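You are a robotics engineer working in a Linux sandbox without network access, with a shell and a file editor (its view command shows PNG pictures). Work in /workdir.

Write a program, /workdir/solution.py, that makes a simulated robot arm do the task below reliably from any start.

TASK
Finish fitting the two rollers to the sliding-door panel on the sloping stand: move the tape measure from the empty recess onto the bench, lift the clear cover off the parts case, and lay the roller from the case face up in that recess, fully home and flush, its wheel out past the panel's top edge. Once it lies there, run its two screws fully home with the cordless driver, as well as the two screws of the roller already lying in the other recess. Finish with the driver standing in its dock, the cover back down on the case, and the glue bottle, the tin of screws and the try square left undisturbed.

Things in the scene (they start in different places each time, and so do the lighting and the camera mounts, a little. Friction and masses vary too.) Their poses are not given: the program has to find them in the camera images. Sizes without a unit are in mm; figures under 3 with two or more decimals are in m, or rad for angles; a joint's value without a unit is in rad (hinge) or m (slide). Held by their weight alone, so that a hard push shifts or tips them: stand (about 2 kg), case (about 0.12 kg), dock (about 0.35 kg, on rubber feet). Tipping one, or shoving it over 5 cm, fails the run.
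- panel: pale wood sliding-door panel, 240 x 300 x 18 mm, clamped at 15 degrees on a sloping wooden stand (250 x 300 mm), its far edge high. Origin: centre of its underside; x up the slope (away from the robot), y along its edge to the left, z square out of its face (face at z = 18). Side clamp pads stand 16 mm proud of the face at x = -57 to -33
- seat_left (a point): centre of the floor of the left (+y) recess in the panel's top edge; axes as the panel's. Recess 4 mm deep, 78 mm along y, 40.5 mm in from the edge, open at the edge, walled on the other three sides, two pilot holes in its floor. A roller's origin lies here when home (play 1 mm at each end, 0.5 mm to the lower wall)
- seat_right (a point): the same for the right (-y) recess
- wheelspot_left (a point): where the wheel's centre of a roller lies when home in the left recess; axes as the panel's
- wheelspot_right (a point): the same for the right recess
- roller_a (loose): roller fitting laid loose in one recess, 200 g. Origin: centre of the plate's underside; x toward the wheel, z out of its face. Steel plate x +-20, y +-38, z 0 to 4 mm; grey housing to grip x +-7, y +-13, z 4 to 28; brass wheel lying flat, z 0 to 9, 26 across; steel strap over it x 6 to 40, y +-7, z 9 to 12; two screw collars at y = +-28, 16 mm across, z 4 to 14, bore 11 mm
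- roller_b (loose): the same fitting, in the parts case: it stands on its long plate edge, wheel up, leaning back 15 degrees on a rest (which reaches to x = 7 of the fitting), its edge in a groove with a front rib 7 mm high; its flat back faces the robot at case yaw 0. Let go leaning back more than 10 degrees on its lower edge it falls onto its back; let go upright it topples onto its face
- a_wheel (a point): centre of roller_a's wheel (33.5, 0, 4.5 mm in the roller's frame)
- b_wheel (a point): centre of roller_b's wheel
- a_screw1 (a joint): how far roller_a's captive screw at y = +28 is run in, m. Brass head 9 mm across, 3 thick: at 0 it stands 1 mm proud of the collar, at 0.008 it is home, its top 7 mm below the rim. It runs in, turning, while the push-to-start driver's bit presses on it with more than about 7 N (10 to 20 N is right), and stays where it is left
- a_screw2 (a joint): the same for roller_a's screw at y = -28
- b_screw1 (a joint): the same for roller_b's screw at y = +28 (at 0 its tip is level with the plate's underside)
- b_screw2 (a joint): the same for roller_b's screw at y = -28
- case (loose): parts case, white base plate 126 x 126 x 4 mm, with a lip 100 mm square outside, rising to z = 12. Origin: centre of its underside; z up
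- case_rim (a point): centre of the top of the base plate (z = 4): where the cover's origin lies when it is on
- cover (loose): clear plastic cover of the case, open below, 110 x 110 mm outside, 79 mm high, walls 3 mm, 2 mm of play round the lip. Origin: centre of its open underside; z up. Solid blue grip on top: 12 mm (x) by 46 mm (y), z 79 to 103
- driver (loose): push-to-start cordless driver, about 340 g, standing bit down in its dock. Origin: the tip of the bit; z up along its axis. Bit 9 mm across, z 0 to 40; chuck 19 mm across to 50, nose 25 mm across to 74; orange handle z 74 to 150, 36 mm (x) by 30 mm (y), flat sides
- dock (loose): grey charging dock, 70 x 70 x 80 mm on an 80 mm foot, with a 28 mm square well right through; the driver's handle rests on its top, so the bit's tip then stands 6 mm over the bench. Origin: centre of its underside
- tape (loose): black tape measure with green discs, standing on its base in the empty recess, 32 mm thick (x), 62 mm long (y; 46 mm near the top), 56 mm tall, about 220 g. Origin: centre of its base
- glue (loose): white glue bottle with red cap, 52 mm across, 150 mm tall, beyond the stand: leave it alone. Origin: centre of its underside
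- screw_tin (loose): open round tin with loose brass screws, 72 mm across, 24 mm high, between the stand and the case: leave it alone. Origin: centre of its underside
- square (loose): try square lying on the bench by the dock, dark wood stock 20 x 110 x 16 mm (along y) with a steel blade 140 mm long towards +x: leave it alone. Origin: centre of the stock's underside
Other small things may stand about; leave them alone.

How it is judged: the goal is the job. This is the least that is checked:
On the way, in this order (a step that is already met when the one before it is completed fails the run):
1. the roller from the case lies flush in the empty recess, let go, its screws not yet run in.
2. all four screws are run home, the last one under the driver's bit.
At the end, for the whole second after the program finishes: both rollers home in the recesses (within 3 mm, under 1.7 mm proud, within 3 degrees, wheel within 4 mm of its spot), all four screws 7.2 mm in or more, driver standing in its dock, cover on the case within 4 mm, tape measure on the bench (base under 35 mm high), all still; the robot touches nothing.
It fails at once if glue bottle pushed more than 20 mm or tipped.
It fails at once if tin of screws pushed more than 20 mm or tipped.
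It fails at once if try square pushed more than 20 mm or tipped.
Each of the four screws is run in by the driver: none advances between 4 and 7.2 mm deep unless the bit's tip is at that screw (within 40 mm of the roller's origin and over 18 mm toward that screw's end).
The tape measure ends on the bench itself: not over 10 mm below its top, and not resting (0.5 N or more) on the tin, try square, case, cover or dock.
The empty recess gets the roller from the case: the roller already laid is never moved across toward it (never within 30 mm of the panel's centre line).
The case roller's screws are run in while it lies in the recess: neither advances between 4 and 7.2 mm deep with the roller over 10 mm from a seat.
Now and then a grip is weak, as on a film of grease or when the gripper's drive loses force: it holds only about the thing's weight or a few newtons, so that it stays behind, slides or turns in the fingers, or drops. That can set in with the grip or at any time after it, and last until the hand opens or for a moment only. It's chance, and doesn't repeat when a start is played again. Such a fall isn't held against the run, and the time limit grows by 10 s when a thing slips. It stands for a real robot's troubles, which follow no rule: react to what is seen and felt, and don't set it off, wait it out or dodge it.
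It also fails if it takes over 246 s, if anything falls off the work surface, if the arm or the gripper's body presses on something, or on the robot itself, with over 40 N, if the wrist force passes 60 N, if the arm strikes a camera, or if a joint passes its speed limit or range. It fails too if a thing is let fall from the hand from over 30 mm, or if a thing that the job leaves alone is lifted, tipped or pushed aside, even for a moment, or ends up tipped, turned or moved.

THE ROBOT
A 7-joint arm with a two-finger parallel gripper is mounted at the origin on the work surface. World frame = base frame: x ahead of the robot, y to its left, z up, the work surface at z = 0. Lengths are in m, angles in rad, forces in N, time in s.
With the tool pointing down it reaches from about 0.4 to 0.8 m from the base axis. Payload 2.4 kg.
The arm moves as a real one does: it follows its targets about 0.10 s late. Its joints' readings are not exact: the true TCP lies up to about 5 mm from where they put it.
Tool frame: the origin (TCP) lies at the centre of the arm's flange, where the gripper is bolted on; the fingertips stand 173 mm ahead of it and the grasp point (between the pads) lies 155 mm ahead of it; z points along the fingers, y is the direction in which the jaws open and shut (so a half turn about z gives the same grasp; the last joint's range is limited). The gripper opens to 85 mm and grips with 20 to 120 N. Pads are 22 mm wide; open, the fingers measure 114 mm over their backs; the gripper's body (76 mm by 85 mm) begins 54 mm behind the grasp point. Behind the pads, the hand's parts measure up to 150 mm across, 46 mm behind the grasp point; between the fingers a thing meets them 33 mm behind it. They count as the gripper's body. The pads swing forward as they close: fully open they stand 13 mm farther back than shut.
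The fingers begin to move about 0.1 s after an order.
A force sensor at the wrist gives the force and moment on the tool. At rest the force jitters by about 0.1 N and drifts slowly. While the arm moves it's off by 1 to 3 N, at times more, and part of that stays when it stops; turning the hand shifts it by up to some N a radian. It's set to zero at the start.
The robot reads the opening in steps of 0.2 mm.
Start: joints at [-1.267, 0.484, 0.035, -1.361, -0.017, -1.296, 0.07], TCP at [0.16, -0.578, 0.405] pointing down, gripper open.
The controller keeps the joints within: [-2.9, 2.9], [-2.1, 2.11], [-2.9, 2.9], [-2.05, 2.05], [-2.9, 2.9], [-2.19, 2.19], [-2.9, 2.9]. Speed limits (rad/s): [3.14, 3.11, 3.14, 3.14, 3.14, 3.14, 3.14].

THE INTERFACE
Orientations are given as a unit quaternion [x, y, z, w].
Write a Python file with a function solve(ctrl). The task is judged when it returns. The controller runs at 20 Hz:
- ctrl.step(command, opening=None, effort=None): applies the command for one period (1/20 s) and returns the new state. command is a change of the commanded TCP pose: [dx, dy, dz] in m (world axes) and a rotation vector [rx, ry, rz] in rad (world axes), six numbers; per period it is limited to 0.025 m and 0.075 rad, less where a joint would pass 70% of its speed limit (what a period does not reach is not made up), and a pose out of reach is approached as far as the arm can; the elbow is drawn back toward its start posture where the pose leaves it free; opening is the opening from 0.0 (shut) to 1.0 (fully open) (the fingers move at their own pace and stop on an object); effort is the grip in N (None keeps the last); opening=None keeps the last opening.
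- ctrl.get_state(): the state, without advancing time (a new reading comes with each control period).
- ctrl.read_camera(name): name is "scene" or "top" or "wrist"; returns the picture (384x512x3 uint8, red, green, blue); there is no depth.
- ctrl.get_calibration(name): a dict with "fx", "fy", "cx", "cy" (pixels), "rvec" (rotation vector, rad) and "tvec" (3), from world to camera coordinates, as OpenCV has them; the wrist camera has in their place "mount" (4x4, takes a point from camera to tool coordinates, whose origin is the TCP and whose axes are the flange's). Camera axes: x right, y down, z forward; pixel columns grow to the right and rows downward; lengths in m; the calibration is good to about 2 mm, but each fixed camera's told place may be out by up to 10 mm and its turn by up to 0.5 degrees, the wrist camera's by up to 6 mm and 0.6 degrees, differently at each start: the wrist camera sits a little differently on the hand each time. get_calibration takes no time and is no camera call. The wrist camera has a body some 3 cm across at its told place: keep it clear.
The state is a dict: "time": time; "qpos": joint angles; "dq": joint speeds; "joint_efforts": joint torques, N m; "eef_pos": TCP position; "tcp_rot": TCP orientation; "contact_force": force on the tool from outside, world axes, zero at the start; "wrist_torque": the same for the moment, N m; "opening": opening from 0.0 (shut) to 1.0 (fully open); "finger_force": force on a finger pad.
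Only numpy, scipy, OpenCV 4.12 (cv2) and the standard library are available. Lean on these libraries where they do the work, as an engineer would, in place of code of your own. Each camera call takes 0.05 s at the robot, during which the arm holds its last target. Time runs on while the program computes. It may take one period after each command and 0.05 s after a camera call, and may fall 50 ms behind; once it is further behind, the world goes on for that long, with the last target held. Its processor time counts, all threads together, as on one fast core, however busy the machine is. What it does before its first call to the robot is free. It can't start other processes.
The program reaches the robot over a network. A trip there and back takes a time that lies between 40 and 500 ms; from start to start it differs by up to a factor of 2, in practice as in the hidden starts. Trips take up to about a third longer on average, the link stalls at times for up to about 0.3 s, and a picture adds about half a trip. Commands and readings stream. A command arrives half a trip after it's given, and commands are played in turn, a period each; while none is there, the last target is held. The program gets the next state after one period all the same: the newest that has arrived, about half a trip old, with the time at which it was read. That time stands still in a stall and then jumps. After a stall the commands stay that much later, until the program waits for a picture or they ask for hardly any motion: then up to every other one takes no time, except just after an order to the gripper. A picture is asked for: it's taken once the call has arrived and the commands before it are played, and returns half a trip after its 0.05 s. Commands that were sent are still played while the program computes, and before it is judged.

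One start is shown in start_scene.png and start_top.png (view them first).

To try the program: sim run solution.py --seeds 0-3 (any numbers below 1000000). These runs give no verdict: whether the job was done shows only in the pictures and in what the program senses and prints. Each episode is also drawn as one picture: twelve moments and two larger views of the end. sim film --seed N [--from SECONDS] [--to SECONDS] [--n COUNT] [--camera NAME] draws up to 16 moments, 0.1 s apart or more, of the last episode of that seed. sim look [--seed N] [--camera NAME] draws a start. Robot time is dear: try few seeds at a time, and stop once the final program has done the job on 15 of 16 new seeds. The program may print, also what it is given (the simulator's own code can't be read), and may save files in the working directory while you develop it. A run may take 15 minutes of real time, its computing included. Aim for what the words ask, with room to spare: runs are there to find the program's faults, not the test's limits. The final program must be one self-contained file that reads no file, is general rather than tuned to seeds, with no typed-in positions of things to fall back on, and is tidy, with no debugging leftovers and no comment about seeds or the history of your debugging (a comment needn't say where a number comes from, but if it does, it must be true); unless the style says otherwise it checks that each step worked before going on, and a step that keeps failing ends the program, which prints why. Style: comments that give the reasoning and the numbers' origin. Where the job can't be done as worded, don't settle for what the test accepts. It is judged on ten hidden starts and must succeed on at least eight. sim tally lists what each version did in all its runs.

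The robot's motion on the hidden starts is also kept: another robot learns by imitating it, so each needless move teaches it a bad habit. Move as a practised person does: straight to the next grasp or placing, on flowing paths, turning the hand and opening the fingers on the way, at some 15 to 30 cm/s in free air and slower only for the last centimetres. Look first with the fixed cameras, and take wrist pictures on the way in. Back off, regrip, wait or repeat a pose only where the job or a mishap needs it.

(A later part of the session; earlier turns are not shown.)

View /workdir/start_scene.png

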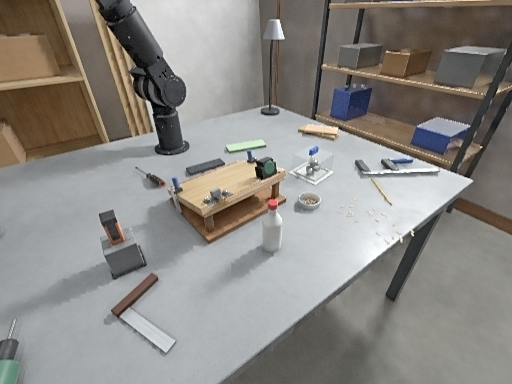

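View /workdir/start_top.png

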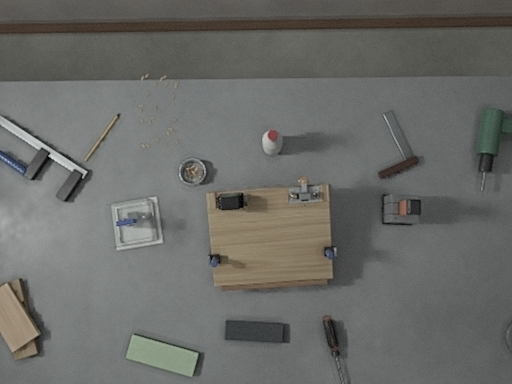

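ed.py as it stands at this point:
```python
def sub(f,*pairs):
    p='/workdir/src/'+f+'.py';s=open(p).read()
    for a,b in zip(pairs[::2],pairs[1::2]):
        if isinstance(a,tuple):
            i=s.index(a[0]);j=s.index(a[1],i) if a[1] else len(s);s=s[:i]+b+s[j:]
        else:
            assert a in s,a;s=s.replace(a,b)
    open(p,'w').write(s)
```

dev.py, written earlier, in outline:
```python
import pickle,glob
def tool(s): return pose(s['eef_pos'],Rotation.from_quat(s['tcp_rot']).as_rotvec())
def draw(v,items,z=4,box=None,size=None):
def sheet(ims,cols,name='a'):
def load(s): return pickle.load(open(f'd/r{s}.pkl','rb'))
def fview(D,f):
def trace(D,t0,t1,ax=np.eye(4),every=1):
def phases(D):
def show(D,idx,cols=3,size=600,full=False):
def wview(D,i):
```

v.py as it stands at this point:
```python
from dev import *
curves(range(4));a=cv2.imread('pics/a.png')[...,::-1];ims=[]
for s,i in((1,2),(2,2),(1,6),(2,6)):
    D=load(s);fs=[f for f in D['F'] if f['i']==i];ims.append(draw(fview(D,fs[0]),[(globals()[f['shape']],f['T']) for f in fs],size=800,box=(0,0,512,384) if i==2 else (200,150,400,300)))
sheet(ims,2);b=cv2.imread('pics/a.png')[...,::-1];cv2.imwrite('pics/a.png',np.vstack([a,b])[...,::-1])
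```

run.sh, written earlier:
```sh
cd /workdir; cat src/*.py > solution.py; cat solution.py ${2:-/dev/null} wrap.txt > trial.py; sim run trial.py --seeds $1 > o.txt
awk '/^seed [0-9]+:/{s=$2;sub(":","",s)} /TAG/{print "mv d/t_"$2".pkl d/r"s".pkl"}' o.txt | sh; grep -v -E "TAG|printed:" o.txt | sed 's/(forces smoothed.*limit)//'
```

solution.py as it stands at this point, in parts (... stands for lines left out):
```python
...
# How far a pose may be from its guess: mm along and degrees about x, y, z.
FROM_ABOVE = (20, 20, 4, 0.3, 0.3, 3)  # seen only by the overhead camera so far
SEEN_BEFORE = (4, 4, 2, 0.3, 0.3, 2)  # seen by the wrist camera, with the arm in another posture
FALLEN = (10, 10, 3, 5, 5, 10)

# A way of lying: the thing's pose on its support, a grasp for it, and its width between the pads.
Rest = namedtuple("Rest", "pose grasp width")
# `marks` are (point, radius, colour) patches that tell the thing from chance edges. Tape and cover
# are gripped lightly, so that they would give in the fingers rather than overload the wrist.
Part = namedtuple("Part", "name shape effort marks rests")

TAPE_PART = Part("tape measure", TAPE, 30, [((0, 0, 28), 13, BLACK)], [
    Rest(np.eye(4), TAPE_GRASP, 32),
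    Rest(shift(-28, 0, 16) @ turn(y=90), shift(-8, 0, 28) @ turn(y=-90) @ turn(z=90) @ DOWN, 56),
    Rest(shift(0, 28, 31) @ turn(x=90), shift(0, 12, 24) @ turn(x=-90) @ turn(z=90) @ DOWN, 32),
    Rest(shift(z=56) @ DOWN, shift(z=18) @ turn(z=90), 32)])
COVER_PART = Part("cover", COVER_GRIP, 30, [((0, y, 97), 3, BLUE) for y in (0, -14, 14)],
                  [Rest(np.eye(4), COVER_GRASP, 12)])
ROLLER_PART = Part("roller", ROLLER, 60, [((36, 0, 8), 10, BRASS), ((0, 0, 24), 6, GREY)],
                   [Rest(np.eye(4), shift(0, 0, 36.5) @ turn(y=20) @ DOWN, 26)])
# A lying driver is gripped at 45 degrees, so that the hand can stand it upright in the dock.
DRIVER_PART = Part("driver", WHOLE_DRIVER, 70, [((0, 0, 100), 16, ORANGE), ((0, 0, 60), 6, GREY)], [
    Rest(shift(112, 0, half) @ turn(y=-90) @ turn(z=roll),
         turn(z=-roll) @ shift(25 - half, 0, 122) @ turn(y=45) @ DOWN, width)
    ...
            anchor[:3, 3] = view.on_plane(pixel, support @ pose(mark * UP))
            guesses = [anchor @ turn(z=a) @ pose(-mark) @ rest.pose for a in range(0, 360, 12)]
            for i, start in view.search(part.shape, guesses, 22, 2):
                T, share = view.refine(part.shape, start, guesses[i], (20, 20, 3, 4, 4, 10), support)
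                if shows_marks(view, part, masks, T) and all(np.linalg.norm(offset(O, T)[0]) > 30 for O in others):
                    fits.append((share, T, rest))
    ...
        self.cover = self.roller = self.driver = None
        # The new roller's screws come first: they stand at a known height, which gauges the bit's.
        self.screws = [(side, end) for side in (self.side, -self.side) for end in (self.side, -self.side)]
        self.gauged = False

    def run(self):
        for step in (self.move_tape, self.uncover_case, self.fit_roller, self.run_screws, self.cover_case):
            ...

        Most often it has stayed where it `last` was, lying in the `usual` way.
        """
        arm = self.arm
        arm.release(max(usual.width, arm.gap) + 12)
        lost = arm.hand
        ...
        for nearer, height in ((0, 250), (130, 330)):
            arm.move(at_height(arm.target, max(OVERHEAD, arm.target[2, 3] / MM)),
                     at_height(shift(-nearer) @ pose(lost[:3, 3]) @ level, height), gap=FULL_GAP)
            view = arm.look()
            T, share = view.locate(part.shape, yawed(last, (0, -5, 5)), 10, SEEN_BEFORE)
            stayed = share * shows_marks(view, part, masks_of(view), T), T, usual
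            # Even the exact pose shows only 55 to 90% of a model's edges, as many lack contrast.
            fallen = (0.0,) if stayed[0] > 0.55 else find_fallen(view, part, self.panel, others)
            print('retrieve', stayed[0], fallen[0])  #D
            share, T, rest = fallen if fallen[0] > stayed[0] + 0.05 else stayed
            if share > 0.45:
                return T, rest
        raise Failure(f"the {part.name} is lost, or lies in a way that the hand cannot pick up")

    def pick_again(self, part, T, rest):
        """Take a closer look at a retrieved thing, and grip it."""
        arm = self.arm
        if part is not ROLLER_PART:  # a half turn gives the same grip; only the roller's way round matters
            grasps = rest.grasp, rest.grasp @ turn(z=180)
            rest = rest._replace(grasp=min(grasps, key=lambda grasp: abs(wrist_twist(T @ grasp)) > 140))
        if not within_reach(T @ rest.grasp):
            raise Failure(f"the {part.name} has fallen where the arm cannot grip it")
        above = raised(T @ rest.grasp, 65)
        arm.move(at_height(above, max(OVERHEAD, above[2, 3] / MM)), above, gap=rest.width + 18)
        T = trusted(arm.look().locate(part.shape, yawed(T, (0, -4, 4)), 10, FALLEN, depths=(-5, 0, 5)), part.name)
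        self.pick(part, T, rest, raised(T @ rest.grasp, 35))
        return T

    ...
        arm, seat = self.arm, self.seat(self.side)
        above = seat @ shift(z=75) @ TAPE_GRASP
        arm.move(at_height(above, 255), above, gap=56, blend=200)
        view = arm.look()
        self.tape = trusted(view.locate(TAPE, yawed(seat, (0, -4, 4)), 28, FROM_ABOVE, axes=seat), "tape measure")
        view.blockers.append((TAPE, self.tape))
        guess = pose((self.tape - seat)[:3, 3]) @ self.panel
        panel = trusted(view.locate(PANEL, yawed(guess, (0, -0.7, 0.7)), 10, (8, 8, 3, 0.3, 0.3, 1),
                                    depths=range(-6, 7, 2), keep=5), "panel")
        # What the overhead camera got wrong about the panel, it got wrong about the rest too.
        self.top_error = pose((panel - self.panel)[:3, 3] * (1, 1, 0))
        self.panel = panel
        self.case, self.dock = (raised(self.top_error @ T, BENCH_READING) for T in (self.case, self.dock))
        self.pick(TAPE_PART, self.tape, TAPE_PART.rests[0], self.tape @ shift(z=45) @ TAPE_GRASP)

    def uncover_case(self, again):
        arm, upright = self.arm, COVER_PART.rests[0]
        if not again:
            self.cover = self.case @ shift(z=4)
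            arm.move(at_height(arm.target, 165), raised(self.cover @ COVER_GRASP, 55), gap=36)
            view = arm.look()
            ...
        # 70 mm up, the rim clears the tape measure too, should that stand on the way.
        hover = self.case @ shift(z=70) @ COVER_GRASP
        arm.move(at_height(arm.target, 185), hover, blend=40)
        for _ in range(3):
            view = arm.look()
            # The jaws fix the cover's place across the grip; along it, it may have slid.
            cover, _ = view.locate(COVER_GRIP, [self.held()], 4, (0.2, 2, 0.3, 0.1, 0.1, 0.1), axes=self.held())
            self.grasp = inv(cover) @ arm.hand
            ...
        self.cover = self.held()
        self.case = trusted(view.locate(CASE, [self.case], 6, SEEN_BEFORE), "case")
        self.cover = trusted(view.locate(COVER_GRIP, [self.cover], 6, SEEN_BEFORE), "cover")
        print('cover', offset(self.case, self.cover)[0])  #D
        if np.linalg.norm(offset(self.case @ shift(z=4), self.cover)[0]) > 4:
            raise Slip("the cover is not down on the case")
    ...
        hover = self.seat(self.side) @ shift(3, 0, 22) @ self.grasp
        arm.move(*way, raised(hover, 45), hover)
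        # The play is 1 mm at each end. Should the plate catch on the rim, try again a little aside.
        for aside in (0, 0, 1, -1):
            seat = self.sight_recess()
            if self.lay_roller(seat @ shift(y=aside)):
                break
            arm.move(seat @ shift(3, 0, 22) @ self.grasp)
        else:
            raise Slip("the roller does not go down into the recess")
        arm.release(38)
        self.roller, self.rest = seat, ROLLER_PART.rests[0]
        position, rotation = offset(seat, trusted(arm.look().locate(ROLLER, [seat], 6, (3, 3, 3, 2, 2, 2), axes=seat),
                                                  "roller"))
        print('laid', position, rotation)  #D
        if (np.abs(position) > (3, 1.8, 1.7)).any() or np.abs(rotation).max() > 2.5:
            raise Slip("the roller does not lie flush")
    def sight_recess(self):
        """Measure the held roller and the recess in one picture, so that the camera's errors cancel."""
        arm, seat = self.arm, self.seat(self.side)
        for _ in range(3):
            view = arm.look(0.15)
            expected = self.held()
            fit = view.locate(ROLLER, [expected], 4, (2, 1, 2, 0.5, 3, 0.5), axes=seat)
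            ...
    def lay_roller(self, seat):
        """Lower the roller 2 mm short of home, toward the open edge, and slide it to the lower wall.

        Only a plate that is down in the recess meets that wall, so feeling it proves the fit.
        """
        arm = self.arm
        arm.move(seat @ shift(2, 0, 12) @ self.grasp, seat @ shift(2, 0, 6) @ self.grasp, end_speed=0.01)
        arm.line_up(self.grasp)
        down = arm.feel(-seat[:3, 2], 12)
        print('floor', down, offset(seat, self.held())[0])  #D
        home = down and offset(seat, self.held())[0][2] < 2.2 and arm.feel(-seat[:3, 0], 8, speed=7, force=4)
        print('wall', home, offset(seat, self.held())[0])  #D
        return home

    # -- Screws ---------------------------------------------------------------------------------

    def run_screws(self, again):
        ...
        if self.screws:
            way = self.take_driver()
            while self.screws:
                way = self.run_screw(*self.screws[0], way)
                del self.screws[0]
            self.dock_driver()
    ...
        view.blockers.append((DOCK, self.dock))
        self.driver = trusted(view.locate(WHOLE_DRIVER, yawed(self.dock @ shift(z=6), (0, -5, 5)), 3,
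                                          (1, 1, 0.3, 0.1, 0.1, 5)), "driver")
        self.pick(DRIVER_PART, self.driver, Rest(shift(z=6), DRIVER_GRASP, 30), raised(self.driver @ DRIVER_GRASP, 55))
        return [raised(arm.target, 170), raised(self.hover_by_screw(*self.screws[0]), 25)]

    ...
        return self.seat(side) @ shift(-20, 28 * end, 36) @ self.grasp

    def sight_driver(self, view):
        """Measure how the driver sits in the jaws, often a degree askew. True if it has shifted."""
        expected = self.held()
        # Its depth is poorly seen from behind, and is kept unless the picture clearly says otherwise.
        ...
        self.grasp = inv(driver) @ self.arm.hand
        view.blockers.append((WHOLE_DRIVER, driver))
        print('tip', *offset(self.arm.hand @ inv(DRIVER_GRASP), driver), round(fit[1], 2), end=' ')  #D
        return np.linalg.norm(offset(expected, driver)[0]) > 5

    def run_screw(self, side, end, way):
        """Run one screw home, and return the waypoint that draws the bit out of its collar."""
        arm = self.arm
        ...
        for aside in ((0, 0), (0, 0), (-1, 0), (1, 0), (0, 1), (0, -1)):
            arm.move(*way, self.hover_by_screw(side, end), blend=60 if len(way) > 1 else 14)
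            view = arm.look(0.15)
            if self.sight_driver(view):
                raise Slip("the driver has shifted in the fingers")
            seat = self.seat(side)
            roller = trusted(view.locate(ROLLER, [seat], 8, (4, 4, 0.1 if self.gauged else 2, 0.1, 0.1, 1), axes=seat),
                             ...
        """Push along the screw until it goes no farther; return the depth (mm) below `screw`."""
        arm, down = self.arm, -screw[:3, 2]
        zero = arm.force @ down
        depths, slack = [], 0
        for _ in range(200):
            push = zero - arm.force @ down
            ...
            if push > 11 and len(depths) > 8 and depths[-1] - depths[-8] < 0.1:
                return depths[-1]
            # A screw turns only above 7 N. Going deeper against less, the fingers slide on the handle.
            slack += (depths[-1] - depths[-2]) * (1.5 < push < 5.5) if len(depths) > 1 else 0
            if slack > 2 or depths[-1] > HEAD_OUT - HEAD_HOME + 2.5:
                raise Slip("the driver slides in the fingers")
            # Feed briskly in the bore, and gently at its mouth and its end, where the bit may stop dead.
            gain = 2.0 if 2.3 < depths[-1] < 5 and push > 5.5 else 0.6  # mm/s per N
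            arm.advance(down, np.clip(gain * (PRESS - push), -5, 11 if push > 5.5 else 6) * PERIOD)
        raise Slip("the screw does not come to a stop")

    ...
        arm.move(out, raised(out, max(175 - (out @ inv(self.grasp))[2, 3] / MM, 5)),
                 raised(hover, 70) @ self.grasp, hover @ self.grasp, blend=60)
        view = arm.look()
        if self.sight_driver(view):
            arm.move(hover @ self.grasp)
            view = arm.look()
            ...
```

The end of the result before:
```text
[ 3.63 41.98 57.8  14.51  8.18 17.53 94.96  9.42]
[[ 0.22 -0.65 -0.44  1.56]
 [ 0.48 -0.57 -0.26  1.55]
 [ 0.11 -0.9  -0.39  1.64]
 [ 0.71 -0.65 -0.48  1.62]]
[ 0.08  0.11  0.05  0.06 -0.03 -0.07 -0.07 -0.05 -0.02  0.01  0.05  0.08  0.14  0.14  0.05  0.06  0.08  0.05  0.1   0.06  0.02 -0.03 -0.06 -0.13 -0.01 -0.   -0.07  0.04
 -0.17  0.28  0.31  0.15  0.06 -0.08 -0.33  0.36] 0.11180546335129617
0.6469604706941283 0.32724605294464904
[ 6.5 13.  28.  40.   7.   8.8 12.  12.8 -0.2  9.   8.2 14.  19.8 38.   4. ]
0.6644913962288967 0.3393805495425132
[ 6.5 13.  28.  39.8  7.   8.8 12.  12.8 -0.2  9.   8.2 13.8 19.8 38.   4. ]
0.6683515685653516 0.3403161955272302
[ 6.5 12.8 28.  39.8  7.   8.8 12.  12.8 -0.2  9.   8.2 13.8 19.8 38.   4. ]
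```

```bash
cd /workdir; export OPENBLAS_NUM_THREADS=1; python3 - <<'E'
from ed import sub
sub('a_fit',"    def mask(",'''    def darkest(self, shape, T, radius):
        """Slide a black thing's silhouette up to `radius` mm, to where it covers the darkest patch."""
        pixels = np.rint(self.project(apply(T, shape.samples[:, :3]))).astype(np.int32)
        corner = pixels.min(0) - 4
        silhouette = np.zeros((pixels.max(0) + 5 - corner)[::-1], np.float32)
        cv2.fillConvexPoly(silhouette, cv2.convexHull(pixels - corner), 1)
        depth = (T[:3, 3] - self.camera[:3, 3]) @ self.camera[:3, 2]
        r = int(radius * MM * self.focal[0] / depth)
        size = np.array(silhouette.shape[::-1])
        patch = cv2.getRectSubPix(self.smooth[..., 0], (size + 2 * r).tolist(), (corner + (size - 1) / 2).tolist())
        where = cv2.minMaxLoc(cv2.matchTemplate(patch, silhouette, cv2.TM_CCOEFF))[2]
        return pose(self.camera[:3, :2] @ ((np.array(where) - r) / self.focal * depth)) @ T

    def mask(''')
sub('e_job','''        self.tape = trusted(view.locate(TAPE, yawed(seat, (0, -4, 4)), 28, FROM_ABOVE, axes=seat), "tape measure")
''','''        # Wood grain can pass for the edges of so plain a box, so its blackness finds it first.
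        tape = view.darkest(TAPE, view.darkest(TAPE, seat, 28), 8)
        self.tape = trusted(view.locate(TAPE, yawed(tape, (0, -4, 4)), 3, (4, 4, 4, 0.3, 0.3, 3), axes=seat),
                            "tape measure", 0.3)
''',
'''        position, rotation = offset(seat, trusted(arm.look().locate(ROLLER, [seat], 6, (3, 3, 3, 2, 2, 2), axes=seat),
                                                  "roller"))
''','''        fit = arm.look().locate(ROLLER, [seat], 6, (2, 2, 2, 2, 1, 1), axes=seat, depths=(-2, 0, 2))
        position, rotation = offset(seat, trusted(fit, "roller"))
''')
E
cat > v.py <<'E'
from dev import *
rng=np.random.default_rng(0)
for s in range(4):
    D=load(s);f=[f for f in D['F'] if f['shape']=='TAPE'][0];v=fview(D,f)
    for k in range(3):
        seat=shift(*rng.uniform(-10,10,2)*(k>0))@f['guesses'][0];t=v.darkest(TAPE,v.darkest(TAPE,seat,28),8);T,q=v.locate(TAPE,yawed(t,(0,-4,4)),3,(4,4,4,.3,.3,3),axes=seat);print(s,offset(f['T'],t)[0],*offset(f['T'],T),round(q,2),round(f['q'],2))
E
python3 v.py
```

```text
0 [-0.07 -1.37 -0.53] [ 0.01 -0.63  0.34] [-1.07 -0.09 -0.28] 0.74 0.67
0 [ 0.05 -1.53 -2.04] [ 0.05 -0.66  0.15] [-1.05 -0.07 -0.18] 0.73 0.67
0 [ 0.69 -1.25  1.12] [-0.08  1.08  5.17] [1.01 0.02 0.21] 0.71 0.67
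1 [  1.89 -15.01   4.37] [  3.93 -18.36   3.85] [-0.02  0.16  0.75] 0.64 0.62
1 [  1.91 -13.57   6.34] [  3.88 -18.16   4.48] [-0.01  0.16  0.85] 0.66 0.62
1 [  3.42 -18.39   0.53] [  4.1  -18.83   2.54] [-0.02  0.14  0.62] 0.65 0.62
2 [-0.06 -0.13  2.43] [-0.6  -0.02  1.18] [-1.    0.07 -1.15] 0.67 0.65
2 [ 0.45 -1.27 -0.6 ] [ 0.07 -0.09 -0.18] [-0.01  0.01  0.07] 0.66 0.65
2 [ 0.73 -0.3   1.18] [-0.6  -0.06  1.08] [-0.99  0.06 -1.16] 0.67 0.65
3 [ 0.21 -1.28  0.69] [ 0.02 -0.7  -0.16] [-1.02 -0.03 -0.46] 0.63 0.6
3 [-0.54 -1.33  0.71] [ 0.02 -0.7  -0.14] [-1.02 -0.03 -0.46] 0.63 0.6
3 [ 1.03 -0.85  0.62] [ 0.01 -0.71 -0.24] [-1.   -0.03 -0.55] 0.63 0.6
```

```bash
cd /workdir; export OPENBLAS_NUM_THREADS=1; python3 - <<'E'
from ed import sub
sub('a_fit',"        return pose(self.camera[:3, :2] @ ((np.array(where) - r) / self.focal * depth)) @ T\n","        return pose(self.on_plane(self.project(T[:3, 3]) + where - r, T) - T[:3, 3]) @ T\n",
"Slide a black thing's silhouette up to `radius` mm, to where it covers the darkest patch.","Slide a black thing up to `radius` mm on its base, until its silhouette covers the darkest patch.")
sub('e_job','''        self.tape = trusted(view.locate(TAPE, yawed(tape, (0, -4, 4)), 3, (4, 4, 4, 0.3, 0.3, 3), axes=seat),
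                            "tape measure", 0.3)''','''        fit = view.locate(TAPE, [tape @ turn(z=a) for a in (0, -4, 4)], 3, (4, 4, 3, 0.3, 0.3, 3), axes=seat)
        self.tape = trusted(fit, "tape measure", 0.3)''')
E
time sh run.sh 4-11 > o2.txt; sed -E 's/ +/ /g; s/tip.*(touch|roller|docked)/\1/' o2.txt | grep -v -E "drawn|bench|floor" | tr '\n' ' ' | sed 's/seed /\nseed /g; s/Done: both[^.]*\./DONE/g'
```

```text

seed 4: ran (86.02 s, 0.28 s of it while the program computed)  peaks : {'wrist_N': 18.88, 'joint_speed': 0.4}  held [-1.3 -0.4 -0.7] [ 0.3 1.2 -0. ] 0.67  seat [-2.5 -0.3 3.1] [-0. 0. -0.4]  wall True [-2. -0.1 -1.1]  laid [-0.2 0.6 -0.3] [ 0.6 -0.8 -0.4]  roller [-0.8 1.5 -1.6] depth 8.31  roller [-0.8 1.3 0. ] depth 7.94  roller [-1.3 0.8 -0. ] depth 7.99  roller [-1.9 1.3 -0. ] depth 7.94  docked [ 0. -0.1 6.4]  cover_case, try 1, at 62.6 s: it slipped out of the fingers  retrieve 0.9319727891156463 0.0  covered [ 0.7 0.2 14.3] [-0.9 -0.1 0. ]  covered [ 0.6 0.5 14.3] [-0.9 -0.1 0. ]  covered [ 0.7 0.6 14.4] [-0.9 -0.1 0. ]  cover_case, try 2, at 73.9 s: the cover keeps catching on the lip  covered [ 0.5 -0.2 6. ] [-0. -0.1 0. ]  cover [ 0.8 -1.2 5.7]  DONE 
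seed 5: ran (68.63 s, 0.44 s of it while the program computed)  peaks : {'wrist_N': 21.33, 'joint_speed': 0.4}  held [-0.4 -0.8 -0. ] [-0.4 1. -0.1] 0.66  seat [-4.4 1.9 1.8] [ 0.1 -0. 0.1]  wall True [-0.9 -0.1 -0.2]  laid [-0.4 -0.1 -0.6] [ 0. -0.7 -0.3]  roller [-0.2 0.3 -0.7] depth 7.92  roller [0.8 1.7 0. ] depth 8.04  roller [ 3.1 1.5 -0. ] depth 7.97  roller [ 2.9 1.4 -0. ] depth 7.93  docked [-0. 0. 6.3]  covered [-0. 0. 3.7] [ 0.6 -0.1 0. ]  cover [ 0.7 -0.6 3.2]  DONE 
seed 6: ran (68.52 s, 0.33 s of it while the program computed)  peaks : {'wrist_N': 13.41, 'joint_speed': 0.4}  held [-0.3 -0.9 -1. ] [-0. 1.4 -0.2] 0.59  seat [-2.3 1.9 0.3] [-0.1 0. -0.1]  wall True [-1.1 -0.2 -0.5]  laid [ 1.4 0.9 -0. ] [ 0.7 -0.1 -0.4]  roller [-1.5 1.1 -0. ] depth 0.18  roller [-0.8 0.6 -0. ] depth 7.12  roller [-0.1 1.3 -0. ] depth 7.94  roller [ 0.9 1.2 -0. ] depth 7.81  roller [ 1.3 1.7 -0. ] depth 7.86  docked [ 0.7 -0.1 8.2]  covered [-0.1 0. 4.4] [ 0.1 -0.2 0.1]  cover [-0.7 -0. 5.3]  DONE 
seed 7: ran (68.55 s, 0.32 s of it while the program computed)  peaks : {'wrist_N': 20.53, 'joint_speed': 0.41}  held [-0.9 -0.6 -0.9] [-0.1 0.7 0.2] 0.62  seat [-2.7 -0.2 3. ] [ 0. 0. -0.5]  wall True [-1.9 -0.1 -0.7]  laid [-1.8 0.2 -0.9] [ 0.2 -0.7 -0.1]  roller [-1.2 1.4 -1.6] depth 7.97  roller [-1.4 1. 0. ] depth 8.05  roller [-1.4 -0.2 -0. ] depth 8.03  roller [-1.9 -0. 0. ] depth 7.97  docked [ 0.1 -0.1 6.5]  covered [-0.1 0. 4.3] [-0.6 -0.1 0. ]  cover [ 0.1 -0.5 4.9]  DONE 
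seed 8: ran (68.05 s, 0.32 s of it while the program computed)  peaks : {'wrist_N': 15.29, 'joint_speed': 0.4}  held [-2. -0.4 -1.1] [ 0.2 0.9 -0.1] 0.61  seat [-1.6 -0.2 2.4] [ 0.2 0.1 -0.2]  wall True [-3.5 -0.1 -0.8]  laid [-2.5 0.2 -1.2] [-0.1 0.1 -0.2]  roller [-1.4 1.4 0.2] depth 7.97  roller [-2.7 1.2 0. ] depth 7.79  roller [-3.4 0.7 0. ] depth 7.48  roller [-4. 0.7 -0. ] depth 7.73  docked [ 0.1 -0.1 6.2]  covered [-0. -0. 3.8] [-0.1 -0.3 0.1]  cover [ 0.1 -0.6 4.1]  DONE 
seed 9: ran (66.54 s, 0.31 s of it while the program computed)  peaks : {'wrist_N': 21.11, 'joint_speed': 0.4}  held [-0.7 -0.4 -0.4] [0.3 0.6 0.1] 0.66  seat [-1.8 -0.8 2.5] [ 0. 0. -0.7]  wall True [-2.8 -0. -0.4]  laid [0.1 0.7 0.2] [ 0.1 -0.3 0.1]  roller [-2.4 1.7 -1. ] depth 7.94  roller [-2.3 1.2 -0. ] depth 7.97  roller [-1.2 -0.8 0. ] depth 7.78  roller [-2. 0.3 -0. ] depth 7.86  docked [0. 0. 6.4]  covered [-0.1 -0. 4. ] [-0.5 -0.1 0. ]  cover [ 0.6 -1. 4.1]  DONE 
seed 10: ran (83.64 s, 0.34 s of it while the program computed)  peaks : {'wrist_N': 21.05, 'joint_speed': 0.39}  held [-0.7 -0.4 -0.8] [ 0.1 0.5 -0. ] 0.59  seat [-3. -0.5 2.3] [-0. 0. -0.6]  wall True [-0.9 -0.2 -0.7]  laid [-0.6 0.6 -0.5] [ 0.6 -0.8 -0.5]  roller [-0.4 1.7 -1.3] depth 7.95  roller [-0.6 1.4 0. ] depth 8.02  roller [-0.4 -0.1 -0. ] depth 7.91  roller [-1.1 0.3 -0. ] depth 7.93  docked [ 0.2 -0.1 6.2]  cover_case, try 1, at 61.7 s: it slipped out of the fingers  retrieve 0.9545454545454546 0.0  covered [-0.5 0.4 15.7] [-1. 0. -0.]  covered [-0.5 0. 15.6] [-1.1 0. -0. ]  covered [-0.3 -0.3 15.5] [-1. 0. -0.]  cover_case, try 2, at 72.0 s: the cover keeps catching on the lip  covered [0.2 0.4 8.1] [-0.6 0. -0. ]  cover [0.8 0.1 7.5]  DONE 
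seed 11: ran (74.03 s, 0.46 s of it while the program computed)  peaks : {'wrist_N': 19.47, 'joint_speed': 0.43}  held [-8.9 -0.4 -1. ] [-0.4 11.3 0.3] 0.62  held [-0.1 0. 0.1] [-0.1 0.3 0.1] 0.62  seat [-0.7 -1.3 4. ] [ 0.2 0.1 -0.1]  wall False [-4.3 -0.1 -2.2]  held [-0.1 0. -0. ] [-0.1 0.1 -0. ] 0.58  seat [-2.9 0.7 -1.3] [0.2 0.1 0.1]  wall True [-3.4 -0.2 -0.5]  laid [-1.7 -0.1 -0.4] [-0.7 -0.6 0.6]  roller [-2.2 1.5 -0.3] depth 7.95  roller [-2.6 1.1 -0. ] depth 7.86  roller [-3.6 0.8 0. ] depth 7.54  roller [-3.8 0.5 -0. ] depth 7.75  docked [ 0.1 -0.1 6.2]  covered [-0.1 0. 4.1] [-0.2 -0.1 0. ]  cover [ 0.5 -0.8 4.5]  DONE 8 run 

real	11m40.837s
user	0m0.143s
sys	0m0.081s
```

```bash
cd /workdir; export OPENBLAS_NUM_THREADS=1; cat > v.py <<'E'
from dev import *
D=load(10);trace(D,60.4,62.2,every=3)
print([(f['i'],f['shape'][:4],round(f['q'],2),(f['T'][:3,3]*1e3).round(1).tolist(),offset(np.eye(4),f['T'])[1].round(1).tolist()) for f in D['F'] if f['i']>12 or f['i']==3])
n=len(D['I']);show(D,[13,14,15,n-3,n-2,n-1],3,660,True)
E
python3 v.py; grep -E "drawn|touch" o2.txt
```

View /workdir/pics/a.png

```text
60.51 move<cover_c cmd [ -0.3  -0.7 -15.1] pos [0. 0. 0.] F [ 0.8  0.5 -0.1] g 36.0 0
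60.66 grip<cover_c cmd [ -0.3  -0.7 -16.7] pos [  0.19  -0.42 -12.65] F [ 0.9 -0.3 -0.1] g 36.0 0
60.81 grip<cover_c cmd [ -0.3  -0.7 -16.7] pos [ -0.44  -1.03 -15.96] F [ 0.9 -0.5 -0.3] g 33.6 0
60.96 grip<cover_c cmd [ -0.3  -0.7 -16.7] pos [ -0.6   -0.95 -16.17] F [-1.5  0.8  6.4] g 11.7 8
61.11 grip<cover_c cmd [ -0.3  -0.7 -16.7] pos [ -0.39  -0.7  -16.09] F [ 0.1 -1.2  5. ] g 11.3 33
61.26 move<cover_c cmd [ -0.3  -0.7 -12.9] pos [ -0.33  -0.64 -16.3 ] F [ 1.2 -0.7  2.2] g 11.5 24
61.41 move<cover_c cmd [-0.3 -0.7  2.4] pos [ -0.64  -0.85 -14.57] F [ 0.7 -0.4 -2. ] g 11.5 20
61.56 move<cover_c cmd [ 0.7 -0.6 30.1] pos [-0.59 -0.88 -0.29] F [-0.1 -0.3 -2.4] g 11.5 13
61.71 release<retr cmd [ 7.2 -0.1 48.5] pos [ 0.73 -0.53 27.36] F [-1.3 -1.  -0.8] g 0.0 0
61.86 release<retr cmd [ 7.2 -0.1 48.5] pos [ 7.41  0.98 49.86] F [ 2.3 -0.1  1.6] g 2.4 0
62.01 move<retriev cmd [ 7.2 -0.1 50. ] pos [ 7.19 -0.24 49.2 ] F [ 1.3 -0.5 -0.1] g 23.3 0
62.16 move<retriev cmd [ 7.2 -0.1 60.8] pos [ 6.69 -0.51 49.18] F [ 1.3 -0.2  0.3] g 23.9 0
[(3, 'CASE', 0.96, [543.7, 339.3, 3.9], [-0.0, 0.0, 10.1]), (3, 'COVE', 0.76, [543.2, 338.6, 8.0], [-0.0, -0.0, 9.4]), (13, 'COVE', 0.95, [373.3, 321.7, 3.5], [0.1, -0.0, 10.4]), (14, 'COVE', 0.82, [377.7, 319.6, 4.3], [-2.1, -3.3, 11.1]), (15, 'COVE', 0.73, [542.9, 340.7, 74.5], [-0.0, -0.0, 10.2]), (15, 'CASE', 1.0, [543.0, 339.6, 4.0], [-0.0, 0.0, 10.4]), (16, 'COVE', 0.82, [543.1, 339.6, 55.1], [-0.0, -0.0, 10.4]), (16, 'CASE', 1.0, [542.6, 339.7, 4.1], [-0.0, 0.0, 10.3]), (17, 'COVE', 0.73, [542.6, 339.8, 55.1], [-0.0, -0.0, 10.3]), (17, 'CASE', 1.0, [542.7, 339.4, 4.2], [-0.1, 0.0, 10.3]), (18, 'COVE', 0.86, [376.9, 325.8, 5.2], [-1.9, -2.7, 11.4]), (19, 'COVE', 0.67, [542.1, 340.4, 74.7], [-0.0, -0.0, 10.3]), (19, 'CASE', 1.0, [543.0, 339.8, 4.1], [-0.1, 0.0, 10.3]), (20, 'CASE', 0.95, [542.2, 341.2, 3.6], [-0.1, 0.0, 10.5]), (20, 'COVE', 0.8, [543.0, 341.5, 11.1], [-0.1, -0.0, 11.7])]
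    tip [ 0.6 -0.8 -0. ] [-0.1  0.6 -0. ] 0.91 touch [ 0.2 -0.   0.5] roller [-0.8  1.5 -1.6] depth 8.31
    tip [ 0.1 -0.4 -0. ] [ 0.   0.2 -0. ] 0.92 touch [ 0.4 -0.2  1.3] roller [-0.2  0.3 -0.7] depth 7.92
    tip [ 0.7 -0.7  0. ] [-0.4  0.8  0. ] 0.86 touch [ 0.9 -0.1  3.7] roller [-1.5  1.1 -0. ] depth 0.18
    tip [ 0.4 -1.1  0. ] [ 0.1  0.1 -0. ] 0.69 touch [ 0.2 -0.   1.3] roller [-1.2  1.4 -1.6] depth 7.97
    tip [ 0.1 -0.7 -0. ] [ 0.2  0.3 -0. ] 0.91 touch [ 0.2 -0.  -1.2] roller [-1.4  1.4  0.2] depth 7.97
    tip [ 0.4 -0.6  0. ] [ 0.   0.3 -0. ] 0.93 touch [ 0.1 -0.1  1.3] roller [-2.4  1.7 -1. ] depth 7.94
    tip [-0.2 -0.8 -0. ] [-0.1  0.4 -0. ] 0.91 touch [ 0.1 -0.1  1.3] roller [-0.4  1.7 -1.3] depth 7.95
    tip [-0.3 -0.8  0. ] [ 0.1  0.3 -0. ] 0.9 touch [ 0.2 -0.   0.5] roller [-2.2  1.5 -0.3] depth 7.95
seed 4 drawn, picture: /workdir/pics/film_37_4.png
seed 5 drawn, picture: /workdir/pics/film_37_5.png
seed 6 drawn, picture: /workdir/pics/film_37_6.png
seed 7 drawn, picture: /workdir/pics/film_37_7.png
seed 8 drawn, picture: /workdir/pics/film_37_8.png
seed 9 drawn, picture: /workdir/pics/film_37_9.png
seed 10 drawn, picture: /workdir/pics/film_37_10.png
seed 11 drawn, picture: /workdir/pics/film_37_11.png
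```

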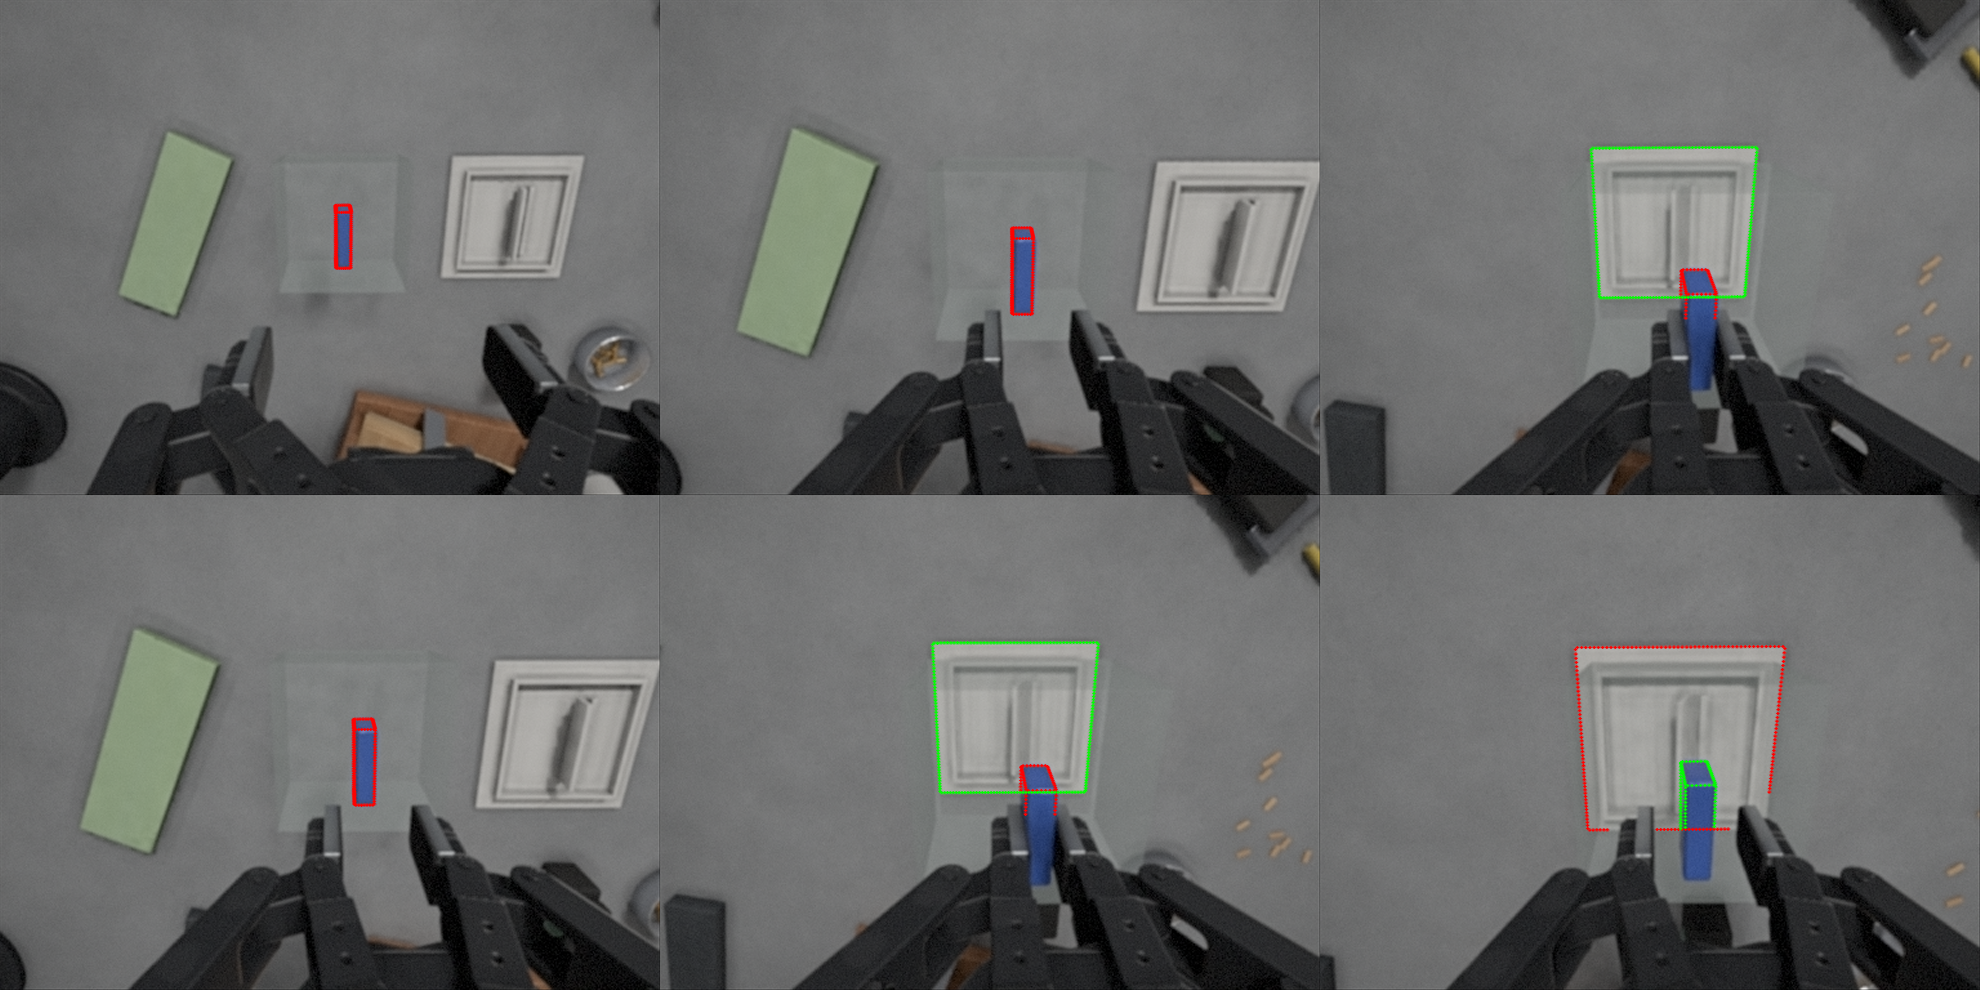

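```bash
cd /workdir; export OPENBLAS_NUM_THREADS=1; python3 - <<'E'
from ed import sub
sub('e_job',
"FALLEN = (10, 10, 3, 5, 5, 10)\n","",
'''# `marks` are (point, radius, colour) patches that tell the thing from chance edges. Tape and cover
# are gripped lightly, so that they would give in the fingers rather than overload the wrist.
Part = namedtuple("Part", "name shape effort marks rests")''','''# `effort`: tape and cover are gripped lightly, to give in the fingers rather than overload the wrist.
# `tilt`: how many degrees off level a fit may put it; the cover's grip is too small to show a tilt.
# `marks`: (point, radius, colour) patches that tell the thing from chance edges.
Part = namedtuple("Part", "name shape effort tilt marks rests")''',
"TAPE, 30, [","TAPE, 30, 2, [","COVER_GRIP, 30, [","COVER_GRIP, 30, 0.1, [","ROLLER, 60, [","ROLLER, 60, 5, [","WHOLE_DRIVER, 70, [","WHOLE_DRIVER, 70, 2, [",
"(20, 20, 3, 4, 4, 10)","(20, 20, 3, part.tilt, part.tilt, 10)",
'''        T = trusted(arm.look().locate(part.shape, yawed(T, (0, -4, 4)), 10, FALLEN, depths=(-5, 0, 5)), part.name)
''','''        spread = 10, 10, 3, part.tilt, part.tilt, 10
        T = trusted(arm.look().locate(part.shape, yawed(T, (0, -4, 4)), 10, spread, depths=(-5, 0, 5)), part.name)
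''',
("        for _ in range(3):\n            view = arm.look()\n            # The jaws fix","        print('cover', offset"),'''        view = arm.look()
        # The jaws fix the cover's place across the grip; along it, it may have slid.
        cover, _ = view.locate(COVER_GRIP, [self.held()], 4, (0.2, 2, 0.3, 0.1, 0.1, 0.1), axes=self.held())
        self.grasp = inv(cover) @ arm.hand
        view.blockers.append((COVER_GRIP, cover))
        self.case = trusted(view.locate(CASE, yawed(self.case, range(-6, 7, 2)), 18, (9, 9, 0.5, 0.1, 0.1, 3)), "case")
        arm.move(self.case @ shift(z=45) @ self.grasp, self.case @ shift(z=16) @ self.grasp, end_speed=0.012)
        arm.feel(-UP, 20, speed=12)
        print('covered', offset(self.case, self.held())[0], offset(COVER_GRASP, self.grasp)[0])  #D
        if offset(self.case, self.held())[0][2] > 9:  # 4 mm when down, 12 when caught on the lip
            raise Slip("the cover caught on the lip")
        arm.release(36)
        view = arm.look()
        self.case = trusted(view.locate(CASE, [self.case], 6, SEEN_BEFORE), "case")
        self.cover = self.case @ shift(z=4)
        self.cover = trusted(view.locate(COVER_GRIP, [self.cover], 10, SEEN_BEFORE, depths=(0, -6)), "cover")
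''',
'''        for aside in (0, 0, 1, -1):
            seat = self.sight_recess()
            if self.lay_roller(seat @ shift(y=aside)):
                break
''','''        for attempt, aside in enumerate((0, 0, 1, -1)):
            seat = self.sight_recess()
            down, at_wall = self.lay_roller(seat @ shift(y=aside))
            if down and (at_wall or attempt):  # a weak grip gives way before the wall can be felt
                break
''',
("        Only a plate that is down","        arm = self.arm"),'''        Returns whether it went down to the floor (the rim is 4 mm higher), and whether it met the wall.
        """
''',
("        down = arm.feel(-seat[:3, 2], 12)","    # -- Screws"),'''        down = arm.feel(-seat[:3, 2], 12) and offset(seat, self.held())[0][2] < 2.2
        print('floor', down, offset(seat, self.held())[0])  #D
        return down, down and arm.feel(-seat[:3, 0], 9, speed=7, force=4)

''',
'''        self.gauged = False

''','''        self.gauged = False  # whether the bit's length in the present grip has been felt
        self.untouched = True  # whether the first screw still stands at its full height

''',
'''        self.pick(DRIVER_PART, self.driver,''','''        self.gauged = False
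        self.pick(DRIVER_PART, self.driver,''',
'''often a degree askew. True if it has shifted."""''','''often a degree askew; return its tip's shift in mm."""''',
"offset(expected, driver)[0]) > 5","offset(expected, driver)[0])",
'''        if self.sight_driver(view):
            arm.move(hover''','''        if self.sight_driver(view) > 5:
            arm.move(hover''',
"way = self.run_screw(*self.screws[0], way)","way = self.run_screw(*self.screws[0], way, again)",
("    def run_screw(self","        depths, slack"),'''    def run_screw(self, side, end, way, again):
        """Run one screw home, and return the waypoint that draws the bit out of its collar."""
        arm = self.arm
        # The bit has 1 mm of play in the bore. Should it stop on the rim, look again; and if a
        # fresh grip has not helped either, try a little aside.
        for aside in [(0, 0), (0, 0)] + again * [(0, -1), (-1, 0), (1, 0), (0, 1)]:
            arm.move(*way, self.hover_by_screw(side, end), blend=60 if len(way) > 1 else 14)
            view = arm.look(0.15)
            unloaded = arm.force
            if self.sight_driver(view) > (1.4 if self.gauged else 5):  # sightings repeat to 0.6 mm
                raise Slip("the driver has shifted in the fingers")
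            seat = self.seat(side)
            roller = trusted(view.locate(ROLLER, [seat], 8, (4, 4, 0.1 if self.gauged else 2, 0.1, 0.1, 1), axes=seat),
                             "roller")
            # Shadows pull the whole outline aside by up to 1 mm; the bores themselves are what counts.
            roller, _ = view.locate(BORES, [roller], 1, (1, 1, 0.01, 0.01, 0.01, 1), axes=seat)
            screw = pose(apply(roller, np.array([0, 28 * end, HEAD_OUT]) * MM) - seat[:3, 3]) @ seat @ shift(*aside)
            if self.gauged:
                way = [screw @ shift(z=10), screw @ shift(z=2)]
            elif self.untouched:
                screw = self.gauge_bit(screw, screw, view)
                way = [screw @ shift(z=0.8)]  # lift off, or friction would hold the bit where it touched
            else:  # after a regrip no screw's height is known, but that of the housing's top is
                housing = screw @ shift(0, -28 * end, 28 - HEAD_OUT)
                screw = self.gauge_bit(housing, screw, view)
                way = [screw @ shift(0, -28 * end, 22), screw @ shift(z=22), screw @ shift(z=2)]
            arm.move(*(T @ self.grasp for T in way), blend=12, end_speed=0.006 if len(way) > 1 else 0)
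            arm.line_up(self.grasp)
            error = self.press(screw, unloaded) - (HEAD_OUT - HEAD_HOME)
            print('roller', offset(seat, roller)[0], 'depth', round(error + 8, 2))  #D
            home = error > -1.5  # below the rim, 7 mm higher, only the end of its travel stops a screw
            # What was felt of the roller's height serves for the next look, and the next screw.
            self.panel = self.panel @ shift(z=offset(seat, screw)[0][2] - HEAD_OUT - home * error)
            way = [screw @ shift(z=22) @ self.grasp]
            if home:
                return way
        raise Slip("the bit keeps stopping short")

    def gauge_bit(self, surface, screw, view):
        """Touch a surface of the roller with the bit, and return the screw's corrected pose."""
        arm, down = self.arm, -screw[:3, 2]
        # By the pictures alone, the height of the bit above the roller is good to 5 mm.
        arm.move(surface @ shift(z=14) @ self.grasp, surface @ shift(z=7) @ self.grasp, end_speed=0.007)
        self.untouched = False
        if not arm.feel(down, 16, speed=7, force=2.5):
            raise Slip("the bit did not meet the roller")
        self.gauged = True
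        print('touch', offset(surface, self.held())[0], end=' ')  #D
        # The picture fixed the line of sight to the screw; the touch tells how far along it lies.
        # That line slants 18 degrees, so each mm of depth moves the aim by a third of a mm.
        sight = (screw - view.camera)[:3, 3]
        return pose(sight / (sight @ down) * ((self.held() - surface)[:3, 3] @ down)) @ screw

    def press(self, screw, unloaded):
        """Push along the screw until it goes no farther; return the depth (mm) below `screw`.

        The screw gives way at about 8 N; the push builds up to PRESS only where it stops.
        """
        arm, down = self.arm, -screw[:3, 2]
        zero = max(arm.force @ down, unloaded @ down - 1)  # the second, should the bit touch already
''',
"(1.5 < push < 5.5)","(2 < push < 6)",
"push > 5.5","push > 6")
E
cat > inj.txt <<'E'

_PL=PLANS
_g0=Arm.grip;_s0=Arm.step
def _grip(a,w,e):
    _g0(a,w,e);k={32:'tape',12:'cover',26:'roller',30:'driver'}.get(w);tag=int(abs(a.calibration['top']['tvec'][0])*1e6)
    a._due=None
    if _PL.get(tag,{}).get(k):
        d=_PL[tag][k].pop(0);a._due=None if d is None else a.state['time']+d;a._k=k
def _step(a,target=None,gap=None,effort=None):
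    d=getattr(a,'_due',None)
    if d and a.held_gap and a.state['time']>d:
        gap=a.held_gap+7
        if a.state['time']>d+.4: gap=0;a._due=None;print('INJECTED',a._k,round(d,1))
    _s0(a,target,gap,effort)
Arm.grip=_grip;Arm.step=_step
E
cat > mkinj.py <<'E'
import pickle,sys
P=eval(sys.argv[1]);Q={int(abs(pickle.load(open(f'd/s{s}.pkl','rb'))['ctop']['tvec'][0])*1e6):p for s,p in P.items()}
open('x2.txt','w').write(open('inj.txt').read().replace('PLANS',repr(Q)))
E
cat > brief.sh <<'E'
sed -E 's/ +/ /g; s/tip.*\] (0\.[0-9]+|1\.0) /q\1 /; s/roller \[[^]]*\] depth/d/' o2.txt | grep -v -E "drawn|bench \[" | tr '\n' ' ' | sed 's/seed /\nseed /g; s/Done: both[^.]*\./DONE/g; s/ of it while the program computed//g'; grep drawn o2.txt | tail -1
E
python3 mkinj.py "{0:dict(tape=[.2],roller=[.25]),1:dict(tape=[1.0],driver=[2.0]),2:dict(cover=[.35],roller=[1.6]),3:dict(cover=[None,1.0],driver=[8.0])}"; sh run.sh 0-3 x2.txt > o2.txt; sh brief.sh
```

```text

seed 0: ran (87.03 s, 1.47 s)  peaks : {'wrist_N': 19.34, 'joint_speed': 0.38}  INJECTED tape 5.7  move_tape, try 1, at 6.4 s: it slipped out of the fingers  retrieve 0.6486486486486487 0.0  INJECTED roller 24.2  fit_roller, try 1, at 24.9 s: it slipped out of the fingers  retrieve 0.533724340175953 0.31985940246045697  fit_roller, try 2, at 31.9 s: it slipped out of the fingers  retrieve 0.5595238095238095 0.0  held [ 1.9 -0.5 -0.1] [ 0.2 0.5 -0. ] 0.65  seat [-2.6 -0.8 2.7] [-0. 0. -0.9]  floor True [ 2.1 -0.1 -0.9]  laid [-0.9 0.6 -0.4] [ 0.4 -0.7 -0.5]  q0.92 touch [ 0. -0.1 0.7] d 7.93  q0.91 d 8.09  q0.92 d 8.1  q0.92 d 7.99  q0.92 docked [ 0.1 -0.1 6.3]  covered [-0.1 -0. 4.1] [-0.2 -0.2 0.1]  cover [ 0.6 -0.6 4.1]  DONE 
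seed 1: stopped at 29.70 s: the force at the wrist passed 60 N (29.7 s, 12.96 s)  peaks : {'wrist_N': 63.69, 'joint_speed': 0.39}  INJECTED tape 6.4  move_tape, try 1, at 7.2 s: it slipped out of the fingers  retrieve 0.0 0.7964601769911505  move_tape, try 2, at 21.0 s: the jaws closed to 0 mm instead of 56 mm  retrieve 0.0 0.6613545816733067 
seed 2: ran (70.98 s, 3.56 s)  peaks : {'wrist_N': 20.92, 'joint_speed': 0.44}  INJECTED cover 12.6  uncover_case, try 1, at 13.3 s: it slipped out of the fingers  retrieve 0.0 0.8203125  INJECTED roller 27.2  fit_roller, try 1, at 27.9 s: it slipped out of the fingers  retrieve 0.0 0.7393258426966293  held [-0.9 -0.6 1.7] [-0.2 3.2 -0.2] 0.61  seat [-3.9 2.6 1.3] [-0. -0. -0.2]  floor True [ 2.8 -0.2 1.2]  laid [-0.9 -0.4 -1.7] [-0.2 0.2 0.1]  fit_roller, try 2, at 41.9 s: the roller does not lie flush  retrieve 0.6296296296296297 0.0  fit_roller, try 3, at 46.3 s: it slipped out of the fingers  retrieve 0.6254416961130742 0.0  held [-5.9 -0.7 -6.3] [0.1 0.7 0.3] 0.61  seat [ 2. -0. 0.1] [-0.1 0. -0.2]  floor True [ 2.6 -0.1 -1.2]  held [-1.3 -0.2 0.3] [-0. 2.1 0. ] 0.59  seat [ 0.1 -0.2 -0.2] [-0. 0. 0.1]  floor True [ 2. -0.1 -0.9]  laid [-0.9 0.8 2.5] [-0.2 0.2 0.3]  fit_roller, try 4, at 69.6 s: the roller does not lie flush  Stopped: fit_roller went wrong 4 times 
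seed 3: stopped at 38.20 s: the force at the wrist passed 60 N (38.2 s, 0.28 s)  peaks : {'wrist_N': 61.66, 'joint_speed': 0.41}  held [-2.5 -0.3 -0.8] [0.1 3.7 0.1] 0.62  seat [-2.8 2.6 0.9] [0.1 0. 0.3]  floor True [ 1.6 -0.2 -0. ]  laid [ 0.1 0.1 -0.1] [ 0.1 0.1 -0.4]  q0.93 touch [ 0.1 -0.1 -0.4] run_screws, try 1, at 35.3 s: the driver slides in the fingers  q0.96 INJECTED driver 37.5  run_screws, try 2, at 38.1 s: it slipped out of the fingers 4 run seed 3 drawn, picture: /workdir/pics/film_41_3.png
```

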